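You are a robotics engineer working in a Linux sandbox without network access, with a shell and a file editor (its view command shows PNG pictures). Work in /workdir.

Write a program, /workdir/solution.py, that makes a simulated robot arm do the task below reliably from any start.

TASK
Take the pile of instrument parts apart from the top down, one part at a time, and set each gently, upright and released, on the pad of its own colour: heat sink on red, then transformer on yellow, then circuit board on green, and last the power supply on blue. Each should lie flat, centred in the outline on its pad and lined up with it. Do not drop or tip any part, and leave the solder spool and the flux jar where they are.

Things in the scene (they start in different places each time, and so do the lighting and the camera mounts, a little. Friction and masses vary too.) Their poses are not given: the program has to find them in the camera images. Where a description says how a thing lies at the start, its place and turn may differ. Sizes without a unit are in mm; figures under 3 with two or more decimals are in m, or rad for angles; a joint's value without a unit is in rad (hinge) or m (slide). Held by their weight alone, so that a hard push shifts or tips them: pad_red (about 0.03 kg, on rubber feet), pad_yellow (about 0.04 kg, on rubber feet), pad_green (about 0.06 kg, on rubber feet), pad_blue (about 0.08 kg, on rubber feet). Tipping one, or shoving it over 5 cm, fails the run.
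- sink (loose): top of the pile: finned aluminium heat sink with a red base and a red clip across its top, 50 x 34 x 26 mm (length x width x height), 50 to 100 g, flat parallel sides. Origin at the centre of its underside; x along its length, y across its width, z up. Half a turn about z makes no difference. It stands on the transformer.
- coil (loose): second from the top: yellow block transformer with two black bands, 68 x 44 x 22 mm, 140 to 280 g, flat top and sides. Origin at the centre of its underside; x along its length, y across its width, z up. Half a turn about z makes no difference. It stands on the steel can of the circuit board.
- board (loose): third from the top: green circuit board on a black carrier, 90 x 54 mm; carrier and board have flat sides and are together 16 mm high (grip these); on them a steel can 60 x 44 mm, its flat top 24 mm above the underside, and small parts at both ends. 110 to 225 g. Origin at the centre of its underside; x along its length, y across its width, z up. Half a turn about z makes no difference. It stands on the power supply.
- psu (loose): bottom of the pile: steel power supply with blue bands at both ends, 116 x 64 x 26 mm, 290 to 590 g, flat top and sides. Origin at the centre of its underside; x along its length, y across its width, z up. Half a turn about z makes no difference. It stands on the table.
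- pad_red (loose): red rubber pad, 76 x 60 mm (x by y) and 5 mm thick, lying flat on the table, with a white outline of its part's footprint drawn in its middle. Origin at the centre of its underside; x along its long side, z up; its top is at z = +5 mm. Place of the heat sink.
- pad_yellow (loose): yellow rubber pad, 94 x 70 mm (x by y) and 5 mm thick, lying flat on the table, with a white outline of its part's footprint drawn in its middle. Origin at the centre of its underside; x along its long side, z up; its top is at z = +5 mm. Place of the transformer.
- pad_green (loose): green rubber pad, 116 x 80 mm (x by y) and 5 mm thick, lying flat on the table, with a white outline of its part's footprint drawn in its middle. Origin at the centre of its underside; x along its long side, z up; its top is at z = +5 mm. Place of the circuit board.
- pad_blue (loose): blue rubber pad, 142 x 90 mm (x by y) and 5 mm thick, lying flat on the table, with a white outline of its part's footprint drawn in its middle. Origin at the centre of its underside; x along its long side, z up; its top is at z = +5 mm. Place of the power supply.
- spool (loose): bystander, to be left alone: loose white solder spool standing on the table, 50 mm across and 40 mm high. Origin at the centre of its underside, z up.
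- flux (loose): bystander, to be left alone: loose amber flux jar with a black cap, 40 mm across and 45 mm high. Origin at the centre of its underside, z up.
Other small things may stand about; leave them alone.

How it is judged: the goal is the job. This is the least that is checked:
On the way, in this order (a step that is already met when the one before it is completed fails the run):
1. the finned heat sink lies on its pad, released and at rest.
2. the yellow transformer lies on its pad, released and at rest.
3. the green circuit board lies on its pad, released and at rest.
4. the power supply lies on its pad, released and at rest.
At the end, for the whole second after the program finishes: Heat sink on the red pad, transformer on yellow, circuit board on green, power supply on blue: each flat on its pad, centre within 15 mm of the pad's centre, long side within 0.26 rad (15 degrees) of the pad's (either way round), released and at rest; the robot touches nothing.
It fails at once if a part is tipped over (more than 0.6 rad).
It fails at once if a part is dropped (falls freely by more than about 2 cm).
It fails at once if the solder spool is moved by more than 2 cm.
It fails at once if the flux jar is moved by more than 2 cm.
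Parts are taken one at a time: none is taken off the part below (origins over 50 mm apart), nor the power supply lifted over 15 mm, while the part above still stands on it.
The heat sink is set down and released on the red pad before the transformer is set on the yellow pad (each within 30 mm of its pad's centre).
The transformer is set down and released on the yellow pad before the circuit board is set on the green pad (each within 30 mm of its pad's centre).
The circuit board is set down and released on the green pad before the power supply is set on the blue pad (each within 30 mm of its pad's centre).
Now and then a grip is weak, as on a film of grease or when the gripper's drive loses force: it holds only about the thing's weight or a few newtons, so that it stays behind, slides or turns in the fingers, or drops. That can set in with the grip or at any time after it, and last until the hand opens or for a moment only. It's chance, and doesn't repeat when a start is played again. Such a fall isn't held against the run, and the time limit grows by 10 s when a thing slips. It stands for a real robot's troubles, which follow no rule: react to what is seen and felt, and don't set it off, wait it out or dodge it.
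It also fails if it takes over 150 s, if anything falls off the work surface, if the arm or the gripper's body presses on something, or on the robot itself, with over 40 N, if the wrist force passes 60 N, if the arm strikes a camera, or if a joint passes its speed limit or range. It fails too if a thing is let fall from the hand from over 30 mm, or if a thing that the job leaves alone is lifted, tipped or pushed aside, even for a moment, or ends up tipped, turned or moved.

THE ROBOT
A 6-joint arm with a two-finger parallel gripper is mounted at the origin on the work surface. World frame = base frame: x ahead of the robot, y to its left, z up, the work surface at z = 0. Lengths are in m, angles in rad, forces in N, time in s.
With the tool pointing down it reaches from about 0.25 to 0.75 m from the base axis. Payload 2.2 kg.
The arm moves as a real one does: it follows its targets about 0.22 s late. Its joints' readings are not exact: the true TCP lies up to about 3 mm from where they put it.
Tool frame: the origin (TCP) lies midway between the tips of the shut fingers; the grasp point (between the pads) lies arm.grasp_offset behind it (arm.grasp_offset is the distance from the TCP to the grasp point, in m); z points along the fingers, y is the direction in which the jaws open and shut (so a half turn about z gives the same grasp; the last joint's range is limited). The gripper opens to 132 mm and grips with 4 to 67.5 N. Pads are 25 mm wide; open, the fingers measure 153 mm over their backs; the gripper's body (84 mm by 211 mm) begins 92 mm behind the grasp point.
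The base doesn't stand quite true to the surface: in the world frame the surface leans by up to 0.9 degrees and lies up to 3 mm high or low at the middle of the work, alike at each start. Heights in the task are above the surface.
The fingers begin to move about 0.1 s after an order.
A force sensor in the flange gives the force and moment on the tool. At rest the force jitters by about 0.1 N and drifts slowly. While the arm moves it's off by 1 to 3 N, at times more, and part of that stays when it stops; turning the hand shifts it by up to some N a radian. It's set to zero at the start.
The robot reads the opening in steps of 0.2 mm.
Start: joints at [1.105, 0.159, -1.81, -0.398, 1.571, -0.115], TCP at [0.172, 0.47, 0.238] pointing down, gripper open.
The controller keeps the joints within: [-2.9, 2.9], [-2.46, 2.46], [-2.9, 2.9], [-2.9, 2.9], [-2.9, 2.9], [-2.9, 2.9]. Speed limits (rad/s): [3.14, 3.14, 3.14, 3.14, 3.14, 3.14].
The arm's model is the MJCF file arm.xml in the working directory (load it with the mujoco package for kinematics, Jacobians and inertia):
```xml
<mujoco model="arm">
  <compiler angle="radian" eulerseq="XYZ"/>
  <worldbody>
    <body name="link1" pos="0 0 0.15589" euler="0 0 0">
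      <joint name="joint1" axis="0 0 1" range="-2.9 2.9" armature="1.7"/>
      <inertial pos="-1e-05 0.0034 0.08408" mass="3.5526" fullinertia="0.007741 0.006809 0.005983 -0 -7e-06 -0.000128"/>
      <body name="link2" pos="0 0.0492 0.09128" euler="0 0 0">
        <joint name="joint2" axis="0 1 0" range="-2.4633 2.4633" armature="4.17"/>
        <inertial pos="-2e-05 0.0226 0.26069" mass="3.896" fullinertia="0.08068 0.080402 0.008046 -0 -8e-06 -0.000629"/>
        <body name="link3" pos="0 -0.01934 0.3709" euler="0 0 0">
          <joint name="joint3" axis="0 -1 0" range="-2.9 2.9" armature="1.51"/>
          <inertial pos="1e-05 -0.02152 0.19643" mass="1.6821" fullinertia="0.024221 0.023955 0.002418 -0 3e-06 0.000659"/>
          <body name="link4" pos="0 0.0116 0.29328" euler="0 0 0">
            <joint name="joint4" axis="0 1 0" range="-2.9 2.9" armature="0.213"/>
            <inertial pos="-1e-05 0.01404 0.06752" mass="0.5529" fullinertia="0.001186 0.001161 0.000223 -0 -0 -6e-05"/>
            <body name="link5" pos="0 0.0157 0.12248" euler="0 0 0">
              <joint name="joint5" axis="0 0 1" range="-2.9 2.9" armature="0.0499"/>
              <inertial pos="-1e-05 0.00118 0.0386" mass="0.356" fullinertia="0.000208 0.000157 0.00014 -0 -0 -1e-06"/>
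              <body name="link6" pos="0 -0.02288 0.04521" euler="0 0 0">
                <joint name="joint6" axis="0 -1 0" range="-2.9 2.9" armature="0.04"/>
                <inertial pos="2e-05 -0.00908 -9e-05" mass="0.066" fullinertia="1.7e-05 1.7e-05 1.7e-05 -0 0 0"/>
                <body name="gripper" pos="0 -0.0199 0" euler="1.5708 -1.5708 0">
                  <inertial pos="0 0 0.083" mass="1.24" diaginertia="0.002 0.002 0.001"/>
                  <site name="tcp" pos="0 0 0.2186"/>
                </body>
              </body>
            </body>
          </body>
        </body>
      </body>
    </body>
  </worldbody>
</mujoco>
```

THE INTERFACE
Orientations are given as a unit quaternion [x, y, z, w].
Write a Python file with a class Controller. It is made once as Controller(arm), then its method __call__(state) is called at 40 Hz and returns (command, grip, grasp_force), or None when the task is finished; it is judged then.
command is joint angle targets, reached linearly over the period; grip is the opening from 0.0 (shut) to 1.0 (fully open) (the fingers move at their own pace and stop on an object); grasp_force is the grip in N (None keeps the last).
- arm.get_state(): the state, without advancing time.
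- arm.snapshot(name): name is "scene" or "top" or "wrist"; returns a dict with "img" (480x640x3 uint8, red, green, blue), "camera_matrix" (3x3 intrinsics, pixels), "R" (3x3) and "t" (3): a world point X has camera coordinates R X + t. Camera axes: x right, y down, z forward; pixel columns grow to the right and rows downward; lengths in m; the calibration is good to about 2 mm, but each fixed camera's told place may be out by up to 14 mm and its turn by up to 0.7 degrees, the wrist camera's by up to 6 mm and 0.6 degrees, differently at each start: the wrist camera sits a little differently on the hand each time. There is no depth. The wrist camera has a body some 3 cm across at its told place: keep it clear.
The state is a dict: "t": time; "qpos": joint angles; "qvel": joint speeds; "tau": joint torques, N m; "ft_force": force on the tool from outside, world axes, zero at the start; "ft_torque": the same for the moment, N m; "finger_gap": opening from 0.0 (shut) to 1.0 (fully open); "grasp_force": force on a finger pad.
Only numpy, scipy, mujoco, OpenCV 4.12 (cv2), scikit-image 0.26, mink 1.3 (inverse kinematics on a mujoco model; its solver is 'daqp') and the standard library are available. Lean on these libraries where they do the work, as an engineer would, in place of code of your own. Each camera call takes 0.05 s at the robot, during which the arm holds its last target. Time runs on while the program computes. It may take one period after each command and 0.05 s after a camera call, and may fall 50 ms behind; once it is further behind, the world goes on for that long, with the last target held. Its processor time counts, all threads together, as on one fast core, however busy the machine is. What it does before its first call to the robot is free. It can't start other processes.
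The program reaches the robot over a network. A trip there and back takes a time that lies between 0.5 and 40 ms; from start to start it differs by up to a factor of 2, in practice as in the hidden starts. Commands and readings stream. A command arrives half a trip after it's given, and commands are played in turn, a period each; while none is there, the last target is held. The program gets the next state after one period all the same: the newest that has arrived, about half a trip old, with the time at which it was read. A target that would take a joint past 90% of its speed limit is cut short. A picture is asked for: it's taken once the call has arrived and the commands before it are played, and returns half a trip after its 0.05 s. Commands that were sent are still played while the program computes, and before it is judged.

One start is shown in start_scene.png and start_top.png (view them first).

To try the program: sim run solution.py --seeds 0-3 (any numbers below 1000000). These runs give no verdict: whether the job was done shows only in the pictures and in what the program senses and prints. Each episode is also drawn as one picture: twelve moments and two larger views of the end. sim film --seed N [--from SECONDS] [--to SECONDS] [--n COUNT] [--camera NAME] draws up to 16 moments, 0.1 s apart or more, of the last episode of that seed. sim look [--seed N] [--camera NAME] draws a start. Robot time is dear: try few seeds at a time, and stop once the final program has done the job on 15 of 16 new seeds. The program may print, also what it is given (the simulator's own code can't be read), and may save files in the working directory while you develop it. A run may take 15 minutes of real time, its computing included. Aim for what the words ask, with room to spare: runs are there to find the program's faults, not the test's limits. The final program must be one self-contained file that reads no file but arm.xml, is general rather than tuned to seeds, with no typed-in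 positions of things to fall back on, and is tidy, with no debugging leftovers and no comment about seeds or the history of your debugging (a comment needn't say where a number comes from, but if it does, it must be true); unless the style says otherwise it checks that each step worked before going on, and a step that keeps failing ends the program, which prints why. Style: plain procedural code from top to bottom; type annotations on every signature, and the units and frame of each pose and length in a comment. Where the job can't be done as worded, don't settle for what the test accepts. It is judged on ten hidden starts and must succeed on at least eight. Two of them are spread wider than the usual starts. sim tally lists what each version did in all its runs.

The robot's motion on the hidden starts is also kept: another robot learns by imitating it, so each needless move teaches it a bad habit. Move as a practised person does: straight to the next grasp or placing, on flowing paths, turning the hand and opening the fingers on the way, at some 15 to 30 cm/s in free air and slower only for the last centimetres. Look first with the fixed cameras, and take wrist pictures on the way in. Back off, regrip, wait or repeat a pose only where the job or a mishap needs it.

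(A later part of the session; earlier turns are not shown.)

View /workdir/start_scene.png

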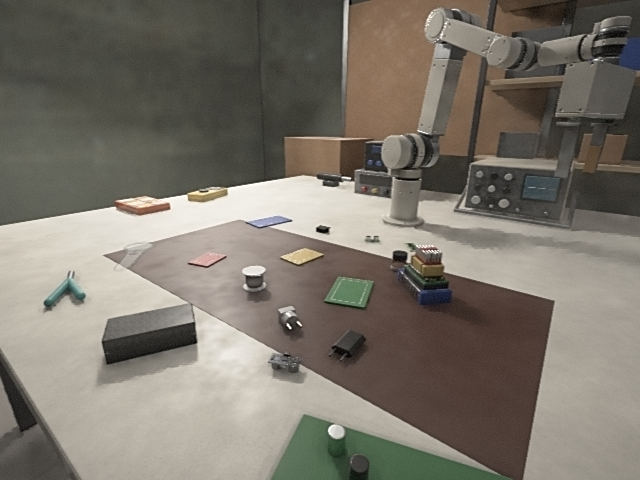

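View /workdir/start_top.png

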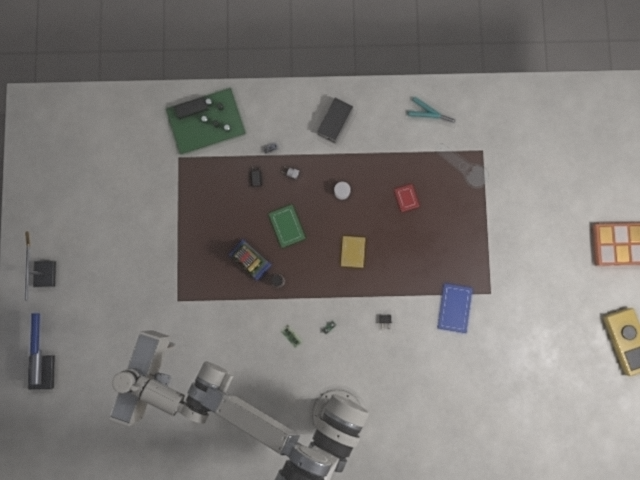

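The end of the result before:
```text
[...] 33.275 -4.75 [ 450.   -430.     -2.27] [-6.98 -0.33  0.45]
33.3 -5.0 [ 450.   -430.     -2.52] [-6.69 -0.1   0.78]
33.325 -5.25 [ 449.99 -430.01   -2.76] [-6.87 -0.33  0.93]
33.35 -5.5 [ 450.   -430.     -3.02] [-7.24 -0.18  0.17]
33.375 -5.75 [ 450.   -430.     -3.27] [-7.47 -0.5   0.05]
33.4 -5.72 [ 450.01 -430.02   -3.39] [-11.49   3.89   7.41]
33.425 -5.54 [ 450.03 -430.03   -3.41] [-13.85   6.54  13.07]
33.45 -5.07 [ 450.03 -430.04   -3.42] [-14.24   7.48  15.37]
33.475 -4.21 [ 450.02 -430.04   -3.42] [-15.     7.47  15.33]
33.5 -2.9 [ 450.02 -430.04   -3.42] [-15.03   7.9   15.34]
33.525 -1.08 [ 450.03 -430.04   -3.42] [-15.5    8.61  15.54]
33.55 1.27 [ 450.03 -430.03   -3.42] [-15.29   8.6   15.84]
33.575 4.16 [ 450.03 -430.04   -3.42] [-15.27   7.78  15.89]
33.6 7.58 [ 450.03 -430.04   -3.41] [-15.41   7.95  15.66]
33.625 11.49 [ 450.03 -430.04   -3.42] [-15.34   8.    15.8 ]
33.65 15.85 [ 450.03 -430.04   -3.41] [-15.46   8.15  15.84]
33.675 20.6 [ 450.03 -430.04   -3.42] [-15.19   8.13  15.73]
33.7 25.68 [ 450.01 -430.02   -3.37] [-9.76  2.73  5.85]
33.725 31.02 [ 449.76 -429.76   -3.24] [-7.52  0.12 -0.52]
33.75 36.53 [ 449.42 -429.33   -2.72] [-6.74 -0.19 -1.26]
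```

```bash
cd /workdir; cat > dev/t_ba2.py <<'E'
import sys; sys.path.insert(0,'dev')
from vis import *
import pickle,glob,mujoco,time
from scipy.optimize import least_squares
np.set_printoptions(precision=2,suppress=True,linewidth=200)
P=np.array([[360,400,-.3],[640,340,.8],[380,20,-2.1],[450,-430,-3.3],[660,-260,-1.7]]); A=np.c_[np.ones(5),P[:,:2]/1000]; c=np.linalg.lstsq(A,P[:,2])[0]; print('plane',c,A@c-P[:,2])
d=pickle.load(open('dev/data/hover_1bcba6.pkl','rb')); d2=pickle.load(open('dev/data/cal_1bcba6.pkl','rb'))
m=mujoco.MjModel.from_xml_path('arm.xml');dd=mujoco.MjData(m)
def FK(q):
    dd.qpos[:]=q;mujoco.mj_kinematics(m,dd);T=np.eye(4);T[:3,:3]=dd.site_xmat[0].reshape(3,3);T[:3,3]=dd.site_xpos[0];return T
w=d['pics'][2];C=np.eye(4);C[:3,:3]=w['R'];C[:3,3]=w['t']; M=C@FK(w['s0']['qpos']); K=w['camera_matrix']; Mi=np.linalg.inv(M)
pads={'r':(RED,76,60,.562,-.30),'y':(YELLOW,94,70,.516,.409),'g':(GREEN,116,80,.350,-.286),'b':(BLUE,142,90,.515,.22)}
obs=[];init={}
for p in d['pics']+d2['pics']:
    if p['name']!='wrist': continue
    C=np.eye(4);C[:3,:3]=p['R'];C[:3,3]=p['t']; v=View(p['img'].astype('f4'),p['camera_matrix'],C,None)
    T=np.linalg.inv(C)@M; T0,T1=FK(p['s0']['qpos']),FK(p['s1']['qpos'])
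    q=p['s1']['qpos'].copy(); q=least_squares(lambda q:(FK(q)-T).ravel(),q).x
    qv=p['s1']['qvel']; lag=(p['s1']['qpos']-q)@qv/(qv@qv)
    for j,(k,(cue,L,W,x,y)) in enumerate(pads.items()):
        E=outline(L/2,W/2,5,cue,corner=3); g=make_pose((x,y,0))
        uv=project(v.lens,C@g,np.zeros((1,3)))[0]
        if not(-20<uv[0]<660 and -20<uv[1]<380) or (C@g)[2,3]<0: continue
        G=g@grid((.02,.004),(.02,.004),(0,1),(0,1),(0,1),(.3,.08)); s=scores(v,E,G,.003)
        o,i=fit(v,E,G[s.argmax()],G[s.argmax()],[.01,.01,.01,1e-2,1e-2,.1],reaches=(8,4,2,2))
        if i['support']<.6: continue
        # white line centre
        E2=outline(L/2-12,W/2-12,5,cue,corner=3); P=E2[:,:3]; st=np.arange(-3,3.01,.1)/1000
        U=project(K,C@o,P[:,None]+st[None,:,None]*E2[:,None,3:6]).astype('f4')
        rgb=cv2.remap(v.image,U,None,cv2.INTER_CUBIC,borderValue=(np.nan,)*3).min(2)
        pr=rgb-np.maximum(rgb[:,:3].mean(1),rgb[:,-3:].mean(1))[:,None]; pk=pr.max(1); ok=(pk>25)&np.isfinite(pk)
        ok&=np.abs(rgb[:,:3].mean(1)-rgb[:,-3:].mean(1))<12
        wt=np.clip(pr-.4*pk[:,None],0,None); cen=(wt[...,None]*U).sum(1)/(wt.sum(1)[:,None]+1e-9)
        t=project(K,C@o,P+1e-4*E2[:,6:9])-project(K,C@o,P); n=t[:,::-1]*[1,-1]; n/=np.linalg.norm(n,axis=1)[:,None]
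        if ok.sum()<15: continue
        obs.append((j,q,qv,P[ok],E2[ok,3:6],cen[ok],n[ok],p['tag'],lag)); init[j]=np.r_[o[:3,3]*1000,yaw_of(o)*100]
names='mx my mz rx ry rz tx ty k1 f cx cy margin lag q2 q3 q4 q5'.split()
def res(x,on,pr=False):
    x=x.copy(); x[:18]*=on
    D=make_pose(x[:3]/1000,np.radians(x[3:6])); r=[]
    for j,q,qv,P,N,uv,n,tag,lag in obs:
        a=x[18+4*j:22+4*j]; O=make_pose(a[:3]/1000,(np.radians(x[6]),np.radians(x[7]),0))@make_pose((0,0,0),(0,0,a[3]/100))
        T=FK(q-qv*x[13]/1000+np.r_[0,x[14:18],0]/1000)
        u=project(K,M@D@np.linalg.inv(T)@O,P+N*x[12]/1000); xy=(u-K[:2,2])/K[0,0]
        u=K[:2,2]+x[10:12]+K[0,0]*xy*(1+x[9]/100+x[8]/100*(xy**2).sum(1,keepdims=True))
        r.append(((u-uv)*n).sum(1))
        if pr: print(f'{j} {tag} {np.sqrt(np.mean(r[-1]**2)):.2f}',end='; ')
    return np.concatenate(r+[x[:18]/50])
print([round(o[-1],3) for o in obs if o[-2]=='moving'])
for off in (['k1','f','cx','cy','lag','q2','q3','q4','q5'],['k1','f','cx','cy','q2','q3','q4','q5'],['k1','f','cx','cy'],['q2','q3','q4','q5'],[]):
    on=np.array([n not in off for n in names])
    s=least_squares(res,np.r_[np.zeros(18),np.concatenate([init[j] for j in range(4)])],args=(on,),loss='soft_l1',f_scale=.3)
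    print('rms',np.sqrt(np.mean(s.fun**2)).round(3),{n:float(v.round(2)) for n,v,o in zip(names,s.x,on) if o},s.x[20::4]); res(s.x,on,True); print('\n')
print([ (c@[1,p[3],p[4]]).round(2) for p in pads.values()])
E
python dev/t_ba2.py
```

```text
plane [-3.91  5.08  4.21] [-0.1  -0.03  0.21 -0.13  0.05]
[np.float64(0.051), np.float64(0.051), np.float64(0.053), np.float64(0.052), np.float64(0.052), np.float64(0.053), np.float64(0.052), np.float64(0.051), np.float64(0.053), np.float64(0.053), np.float64(0.053), np.float64(0.053), np.float64(0.053), np.float64(0.062), np.float64(0.051), np.float64(0.051)]
rms 0.157 {'mx': -2.67, 'my': -5.62, 'mz': -1.91, 'rx': -0.06, 'ry': -0.28, 'rz': 0.34, 'tx': 0.16, 'ty': -0.22, 'margin': -0.97} [-1.56  1.   -2.25  0.18]
3 moving 0.27; 3 moving 0.27; 0 pile135 0.14; 0 pile160turn 0.34; 2 pile160turn 0.21; 0 moving 0.06; 0 padr 0.09; 1 moving 0.11; 3 moving 0.09; 1 pady 0.17; 3 pady 0.28; 2 moving 0.09; 2 padg 0.17; 3 moving 0.12; 1 padb 0.11; 3 padb 0.08; 3 moving 0.10; 3 cal0 0.04; 1 moving 0.08; 3 moving 0.08; 3 cal1 0.06; 1 moving 0.12; 3 moving 0.22; 1 cal2 0.12; 3 cal2 0.20; 3 moving 0.13; 3 cal3 0.27; 3 moving 0.17; 3 cal4 0.17; 1 moving 0.14; 3 moving 0.09; 3 cal5 0.08; 

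rms 0.156 {'mx': -2.67, 'my': -5.61, 'mz': -1.89, 'rx': -0.06, 'ry': -0.28, 'rz': 0.34, 'tx': 0.15, 'ty': -0.21, 'margin': -0.97, 'lag': 0.09} [-1.53  0.98 -2.28  0.16]
3 moving 0.26; 3 moving 0.29; 0 pile135 0.14; 0 pile160turn 0.35; 2 pile160turn 0.21; 0 moving 0.06; 0 padr 0.09; 1 moving 0.11; 3 moving 0.08; 1 pady 0.16; 3 pady 0.27; 2 moving 0.08; 2 padg 0.16; 3 moving 0.12; 1 padb 0.11; 3 padb 0.08; 3 moving 0.09; 3 cal0 0.04; 1 moving 0.09; 3 moving 0.07; 3 cal1 0.06; 1 moving 0.12; 3 moving 0.22; 1 cal2 0.12; 3 cal2 0.19; 3 moving 0.14; 3 cal3 0.28; 3 moving 0.18; 3 cal4 0.16; 1 moving 0.12; 3 moving 0.10; 3 cal5 0.07; 

rms 0.068 {'mx': -3.07, 'my': -5.22, 'mz': -1.99, 'rx': 0.12, 'ry': -0.14, 'rz': 0.43, 'tx': 0.24, 'ty': -0.21, 'margin': -1.0, 'lag': 0.01, 'q2': 1.84, 'q3': 0.86, 'q4': -2.25, 'q5': 2.78} [-2.36  0.52 -3.06 -0.4 ]
3 moving 0.04; 3 moving 0.03; 0 pile135 0.06; 0 pile160turn 0.03; 2 pile160turn 0.03; 0 moving 0.06; 0 padr 0.05; 1 moving 0.11; 3 moving 0.06; 1 pady 0.10; 3 pady 0.07; 2 moving 0.09; 2 padg 0.07; 3 moving 0.07; 1 padb 0.11; 3 padb 0.06; 3 moving 0.04; 3 cal0 0.03; 1 moving 0.07; 3 moving 0.04; 3 cal1 0.05; 1 moving 0.11; 3 moving 0.17; 1 cal2 0.10; 3 cal2 0.06; 3 moving 0.06; 3 cal3 0.06; 3 moving 0.04; 3 cal4 0.06; 1 moving 0.09; 3 moving 0.05; 3 cal5 0.05; 

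rms 0.154 {'mx': -2.33, 'my': -5.63, 'mz': -1.39, 'rx': -0.05, 'ry': -0.17, 'rz': 0.34, 'tx': 0.16, 'ty': -0.2, 'k1': -0.14, 'f': 0.1, 'cx': 0.06, 'cy': 1.0, 'margin': -0.98, 'lag': 0.12} [-1.39  1.03 -2.1   0.13]
3 moving 0.24; 3 moving 0.27; 0 pile135 0.10; 0 pile160turn 0.28; 2 pile160turn 0.25; 0 moving 0.07; 0 padr 0.09; 1 moving 0.11; 3 moving 0.08; 1 pady 0.14; 3 pady 0.28; 2 moving 0.09; 2 padg 0.19; 3 moving 0.11; 1 padb 0.11; 3 padb 0.08; 3 moving 0.08; 3 cal0 0.06; 1 moving 0.08; 3 moving 0.07; 3 cal1 0.07; 1 moving 0.12; 3 moving 0.21; 1 cal2 0.13; 3 cal2 0.19; 3 moving 0.14; 3 cal3 0.29; 3 moving 0.18; 3 cal4 0.17; 1 moving 0.11; 3 moving 0.10; 3 cal5 0.07; 

rms 0.068 {'mx': -2.97, 'my': -5.25, 'mz': -1.98, 'rx': 0.12, 'ry': -0.12, 'rz': 0.43, 'tx': 0.22, 'ty': -0.19, 'k1': 0.02, 'f': -0.02, 'cx': 0.07, 'cy': 0.2, 'margin': -1.0, 'lag': 0.01, 'q2': 2.06, 'q3': 0.99, 'q4': -2.15, 'q5': 2.8} [-2.43  0.42 -3.08 -0.49]
3 moving 0.04; 3 moving 0.03; 0 pile135 0.06; 0 pile160turn 0.03; 2 pile160turn 0.03; 0 moving 0.06; 0 padr 0.05; 1 moving 0.11; 3 moving 0.06; 1 pady 0.10; 3 pady 0.07; 2 moving 0.08; 2 padg 0.07; 3 moving 0.06; 1 padb 0.11; 3 padb 0.06; 3 moving 0.03; 3 cal0 0.03; 1 moving 0.07; 3 moving 0.04; 3 cal1 0.05; 1 moving 0.11; 3 moving 0.17; 1 cal2 0.10; 3 cal2 0.06; 3 moving 0.06; 3 cal3 0.06; 3 moving 0.04; 3 cal4 0.06; 1 moving 0.09; 3 moving 0.05; 3 cal5 0.05; 

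[np.float64(-2.32), np.float64(0.43), np.float64(-3.33), np.float64(-0.37)]
```

```bash
cd /workdir; cat > dev/t_g.py <<'E'
import sys; sys.path.insert(0,'dev')
from vis import *
import pickle,glob,mujoco,time
np.set_printoptions(precision=2,suppress=True,linewidth=200)
d=pickle.load(open('dev/data/hover_1bcba6.pkl','rb')); d2=pickle.load(open('dev/data/cal_1bcba6.pkl','rb'))
m=mujoco.MjModel.from_xml_path('arm.xml');dd=mujoco.MjData(m)
def FK(q):
    dd.qpos[:]=q;mujoco.mj_kinematics(m,dd);T=np.eye(4);T[:3,:3]=dd.site_xmat[0].reshape(3,3);T[:3,3]=dd.site_xpos[0];return T
w=d['pics'][2];C=np.eye(4);C[:3,:3]=w['R'];C[:3,3]=w['t']; M=C@FK(w['s0']['qpos']); K=w['camera_matrix']
D=make_pose(np.array([-3.07,-5.22,-1.99])/1000,np.radians([.12,-.14,.43])); Mt=M@D
# rectify both inner pad faces
out=[]
for p in [w]+[p for p in d['pics']+d2['pics'] if p['tag'] in('padg','cal2','padb')]:
    g=p['s1']['finger_gap']*66; row=[]
    for s in (-1,1):
        z,x=np.meshgrid(np.arange(10,-80,-.125),np.arange(20,-20,-.125))
        U=project(K,Mt,np.stack([x,0*x+s*g,z],-1)/1000).astype('f4'); im=cv2.remap(p['img'],U,None,cv2.INTER_CUBIC)[...,::-1].copy()
        for a in (0,-10,-20): cv2.line(im,((10-a)*8,0),((10-a)*8,320),(0,255,0),1)
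        for a in (12.5,-12.5): cv2.line(im,(0,int((20-a)*8)),(720,int((20-a)*8)),(0,255,0),1)
        cv2.putText(im,'%.1f'%g,(5,20),0,.6,(0,0,255)); row.append(im)
    out.append(np.hstack(row))
cv2.imwrite('/tmp/m.png',np.vstack(out))
# pile layers rectified
out=[]
p=[p for p in d['pics'] if p['tag']=='moving'][2]; C=np.eye(4);C[:3,:3]=p['R'];C[:3,3]=p['t']; C=Mt@np.linalg.inv(M)@C; v=View(p['img'].astype('f4'),K,C,None)
clip=outline(5.5,17,26,RED,spacing=1.5)
g=make_pose((.565,-.075,.0705),(0,0,-.97))
G=g@grid((.03,.002),(.03,.002),(0,1),(0,1),(0,1),(1.57,.08)); s=scores(v,clip,G,.0015)
o,i=fit(v,clip,G[s.argmax()],G[s.argmax()],[.01,.01,1e-4,1e-4,1e-4,.1]); print(o[:3,3]*1000,yaw_of(o),i['support'])
for z in (26,0,-30,-46):
    x,y=np.meshgrid(np.arange(-62,62,.125),np.arange(-45,45,.125))
    U=project(K,C@o,np.stack([x,y,0*x+z],-1)/1000).astype('f4'); im=cv2.remap(p['img'],U,None,cv2.INTER_CUBIC)[...,::-1].copy()
    for a in range(-60,61,10):
        for b in range(-40,41,10): cv2.circle(im,((a+62)*8,(b+45)*8),2,(255,255,0),-1)
    out.append(im)
    if z==26:
        pr=im[:,(62+10)*8:(62+22)*8,0].mean(1); gr=np.gradient(pr); k=[j for j in range(1,len(gr)-1) if abs(gr[j])>3 and abs(gr[j])>=abs(gr[j-3:j+4]).max()]; print('fins',np.array(k)/8-45)
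        pr=im[35*8:55*8].astype(float); pr=(pr[...,2]-pr[...,1]).mean(0); gr=np.gradient(pr); print('clip',gr.argmax()/8-62,gr.argmin()/8-62)
cv2.imwrite('/tmp/m2.png',np.vstack([np.hstack(out[:2]),np.hstack(out[2:])]))
E
python dev/t_g.py
```

View /tmp/m.png

View /tmp/m2.png

```text
Traceback (most recent call last):
  File "/workdir/dev/t_g.py", line 28, in <module>
    G=g@grid((.03,.002),(.03,.002),(0,1),(0,1),(0,1),(1.57,.08)); s=scores(v,clip,G,.0015)
                                                                    ~~~~~~^^^^^^^^^^^^^^^^
  File "/workdir/dev/vis.py", line 106, in scores
    v=cv2.remap(im,P[:,0]@X/w,P[:,1]@X/w,cv2.INTER_NEAREST,borderValue=np.nan)
cv2.error: OpenCV(4.12.0) /io/opencv/modules/imgproc/src/imgwarp.cpp:1713: error: (-215:Assertion failed) dst.cols < SHRT_MAX && dst.rows < SHRT_MAX && src.cols < SHRT_MAX && src.rows < SHRT_MAX in function 'remap'
```

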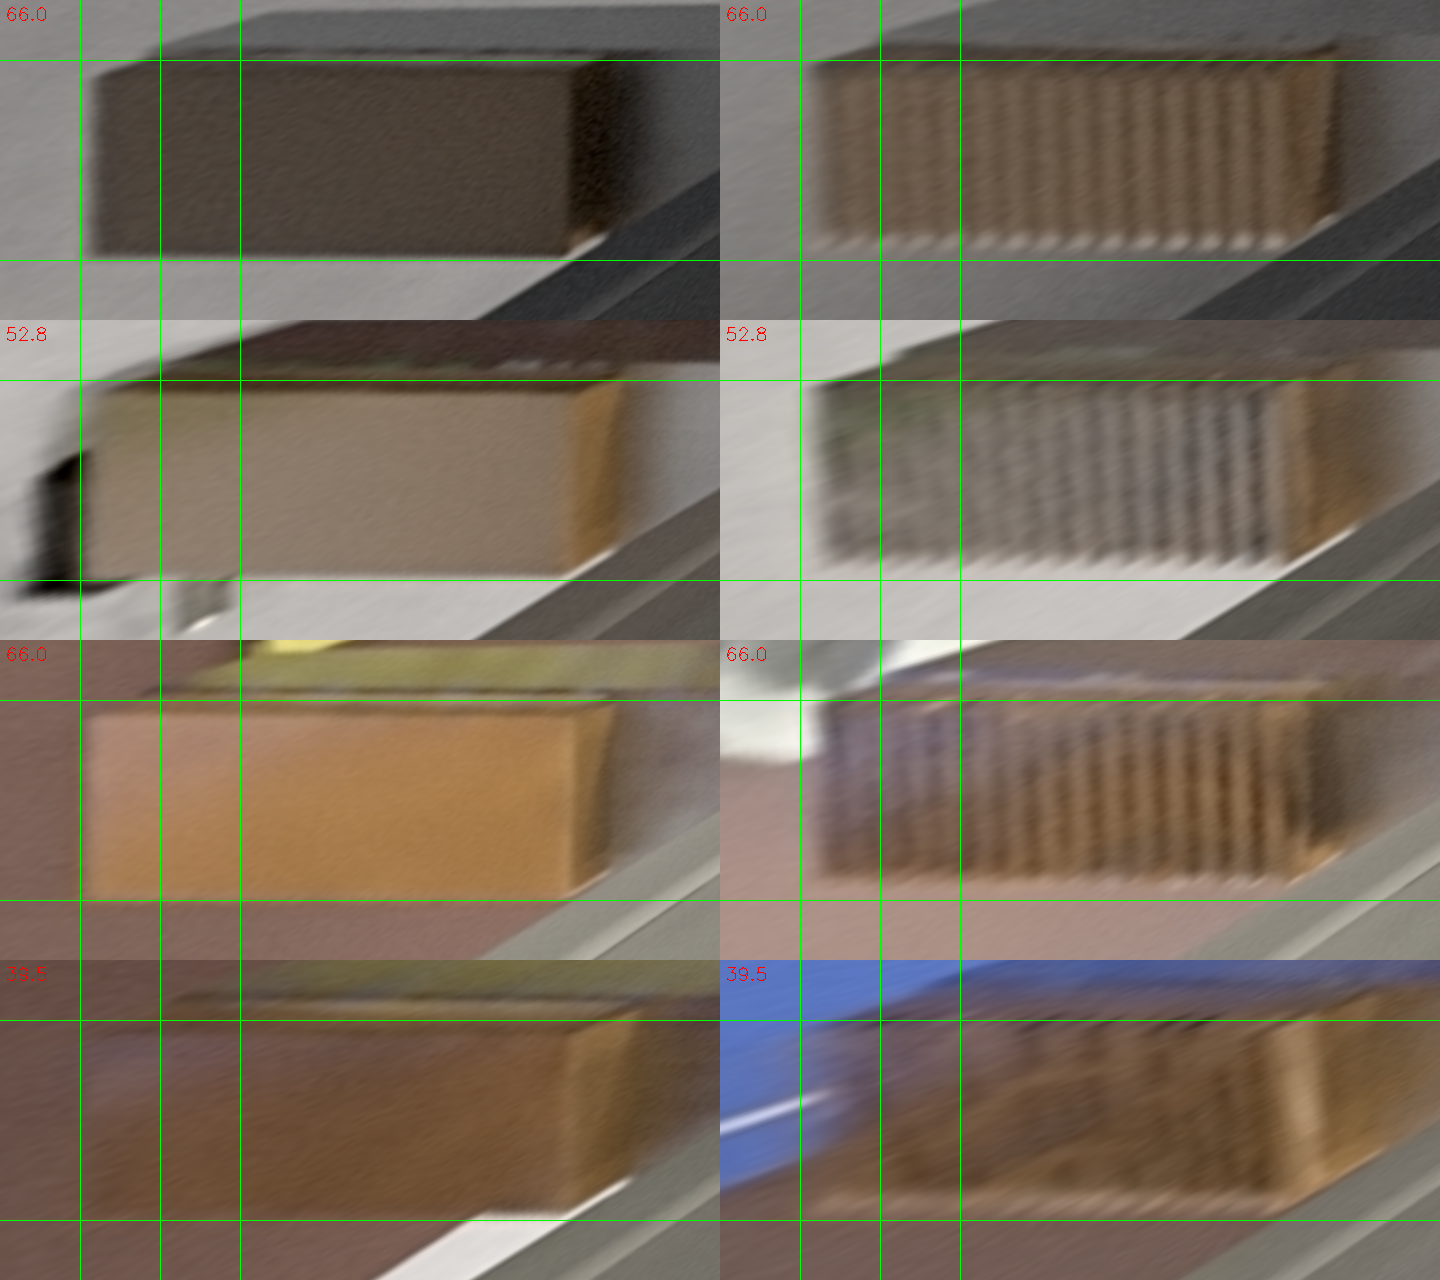

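```text
The path /tmp/m2.png does not exist. Please provide a valid path.
```

```bash
cd /workdir; sed -i 's/(.03,.002),(.03,.002),(0,1),(0,1),(0,1),(1.57,.08)/(.024,.002),(.024,.002),(0,1),(0,1),(0,1),(1.57,.08)/' dev/t_g.py
cat >> dev/t_g.py <<'E'
v=View(w['img'].astype('f4'),K,Mt,None)
for s in (1,-1):
    best=[]
    for nm,f,rng in (('tip',lambda a:edge((-9,s*66,a),(9,s*66,a),(0,s,0),DARK,spacing=.7),np.arange(-5,1,.05)),('far',lambda a:edge((a,s*66,-4),(a,s*66,-50),(1,0,0),DARK,spacing=1.1),np.arange(-14,-8,.05))):
        o=[np.median(fit(v,f(a),np.eye(4),np.eye(4),[1e-6]*6,reaches=(3,))[1]['off']) for a in rng]; print(s,nm,rng[np.argmin(np.abs(o))])
E
python dev/t_g.py
```

View /tmp/m2.png

```text
[557.86 -59.54  70.5 ] -0.7988214156840627 0.9333333333333333
fins [-40.12 -30.12 -21.12 -20.12 -19.5  -16.5  -13.88 -11.75 -10.25  -7.75  -5.75  -4.38  -1.38   0.12   2.     4.88   8.38  11.25  14.5   17.25  19.88  21.38  23.38  28.75  30.12  39.88]
clip 0.125 -0.125
1 tip -2.6000000000000085
1 far -9.299999999999933
-1 tip -1.600000000000012
-1 far -8.249999999999918
```

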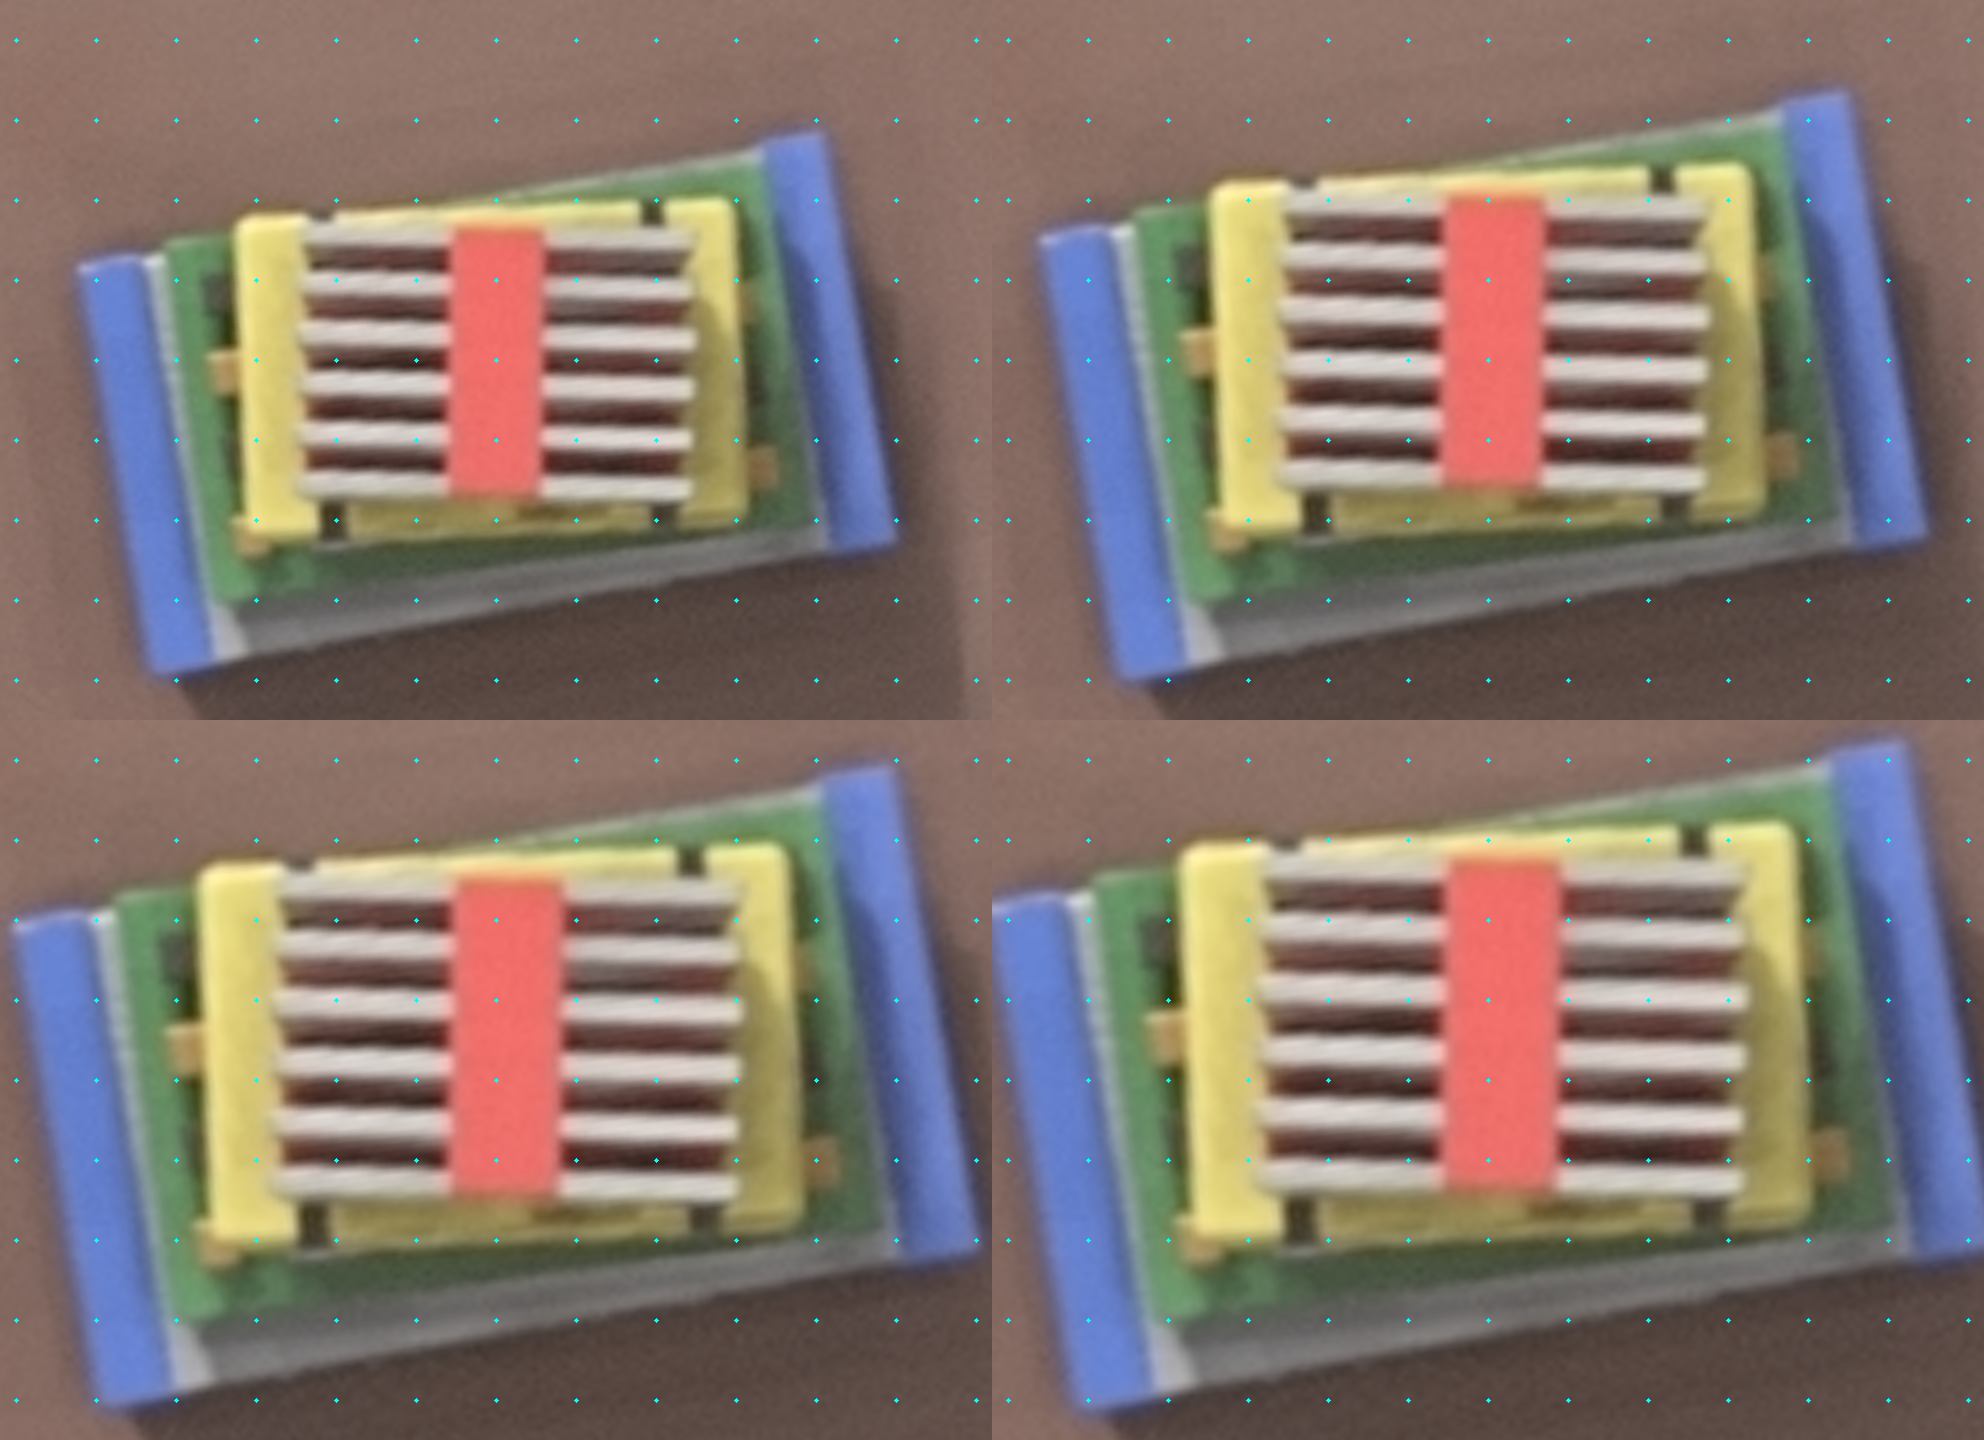

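```bash
cd /workdir; cat > dev/t_bias.py <<'E'
import sys; sys.path.insert(0,'dev')
import vis
from vis import *
import pickle,glob,mujoco,time
np.set_printoptions(precision=1,suppress=True,linewidth=200)
d=pickle.load(open('dev/data/hover_1bcba6.pkl','rb')); d2=pickle.load(open('dev/data/cal_1bcba6.pkl','rb'))
m=mujoco.MjModel.from_xml_path('arm.xml');dd=mujoco.MjData(m)
def FK(q):
    dd.qpos[:]=q;mujoco.mj_kinematics(m,dd);T=np.eye(4);T[:3,:3]=dd.site_xmat[0].reshape(3,3);T[:3,3]=dd.site_xpos[0];return T
w=d['pics'][2];C=np.eye(4);C[:3,:3]=w['R'];C[:3,3]=w['t']; M=C@FK(w['s0']['qpos']); K=w['camera_matrix']
D=make_pose(np.array([-3.07,-5.22,-1.99])/1000,np.radians([.12,-.14,.43])); Mt=M@D
pads={'r':(RED,76,60,.562,-.30),'y':(YELLOW,94,70,.516,.409),'g':(GREEN,116,80,.350,-.286),'b':(BLUE,142,90,.515,.22)}
old=vis.cue_map
W=np.array([[1,-1,0],[0,1,-1],[-1,1,0],[-1,0,1]],'f4')
for gam in (1,2.2):
 for lin in (0,1):
  for line in (0,1):
   vis.cue_map=(lambda rgb,c: rgb@W[int(c)]) if lin else old
   out={k:[] for k in pads}
   for p in d['pics']+d2['pics']:
    if p['name']!='wrist': continue
    C=np.eye(4);C[:3,:3]=p['R'];C[:3,3]=p['t']; C=Mt@np.linalg.inv(M)@C; v=View((255*(p['img']/255)**gam).astype('f4'),K,C,None)
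    for k,(cue,L,Wd,x,y) in pads.items():
        z=(-3.91+5.08*x+4.21*y)/1000
        E=outline(L/2,Wd/2,5,cue,corner=3); g=make_pose((x,y,z),(.0042,-.005,0))
        uv=project(v.lens,C@g,np.zeros((1,3)))[0]
        if not(50<uv[0]<590 and 50<uv[1]<300) or (C@g)[2,3]<0: continue
        G=g@grid((.02,.004),(.02,.004),(0,1),(0,1),(0,1),(.3,.08)); s=scores(v,E,G,.003)
        o,i=fit(v,E,G[s.argmax()],G[s.argmax()],[.01,.01,.02,1e-3,1e-3,.1],reaches=(8,4,2,2),strong=4)
        if i['support']<.9: continue
        if line:
            E=np.vstack([outline(L/2-12,Wd/2-12,5,cue,corner=3,sign=-1),outline(L/2-14,Wd/2-14,5,cue,corner=3)])
            o,i=fit(v,E,o,o,[.01,.01,.03,1e-3,1e-3,.1],reaches=(2,2),strong=4)
        out[k].append((o[2,3]-z)*1000)
   print(gam,lin,line,*[f'{k}{np.array(a)}' for k,a in out.items()])
E
python dev/t_bias.py
```

```text
1 0 0 r[2.1 1.6] y[3.2 4.1 5.4 6.6 4.7] g[ 2.  -0.1] b[10.4  5.6  5.3  5.6 12.3 13.5  6.5  3.6  4.6  5.1  4.4  5.5  4.8]
1 0 1 r[ 0.7 26.3] y[21.7 19.7 13.4 10.4 19.7] g[12.7 18. ] b[13.7 11.5 14.  11.3  6.9  5.2 12.4  9.2 12.5 11.1 12.2 14.3 11.4]
1 1 0 r[2.1 1.6] y[3.2 4.1 5.4 6.6 4.7] g[ 0.3 -0.8] b[3.9 1.6 1.4 1.7 4.4 4.4 2.  1.  0.8 0.7 1.5 2.1 1.2 1.5 1.5]
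1 1 1 r[ 0.7 26.3] y[21.7 19.7 13.4 10.4 19.7] g[12.  16.2] b[10.3 11.5 13.7 11.3  6.6  4.7 12.5  6.9 14.9 13.1 11.1 10.9 12.2 15.2 11. ]
2.2 0 0 r[-0.5 -1.1] y[1.  0.9 1.  0.6 0.8 1.2 0.3 0.  0.6] g[2.5 1.1] b[-0.8 -0.3 -1.1 -0.2 -0.4 -0.4 -0.3 -0.3 -0.7 -0.7 -0.4  0.2 -0.8 -0.4 -0.5]
2.2 0 1 r[21.6  4.8] y[16.  18.4 16.3  8.1  5.4 16.1 10.2  7.   9.7] g[3.  3.4] b[-0.4  8.3  2.5 10.5 -4.  -5.5  7.4  9.6  5.1  2.9 10.1 10.9  2.7  3.3  5.7]
2.2 1 0 r[-0.5 -1.1] y[1.  0.9 1.  0.6 0.8 1.2 0.3 0.  0.6] g[2.3 0.8] b[-1.6 -1.3 -1.8 -1.2 -1.8 -2.6 -1.1 -0.9 -1.3 -1.5 -1.2 -0.7 -1.3 -1.2 -1.1]
2.2 1 1 r[21.6  4.8] y[16.  18.4 16.3  8.1  5.4 16.1 10.2  7.   9.7] g[3.8 4. ] b[-0.4 10.2  2.4  8.5 -4.  -5.6  5.5  9.5  5.   2.8  6.1 10.3  2.5  3.1  5.3]
```

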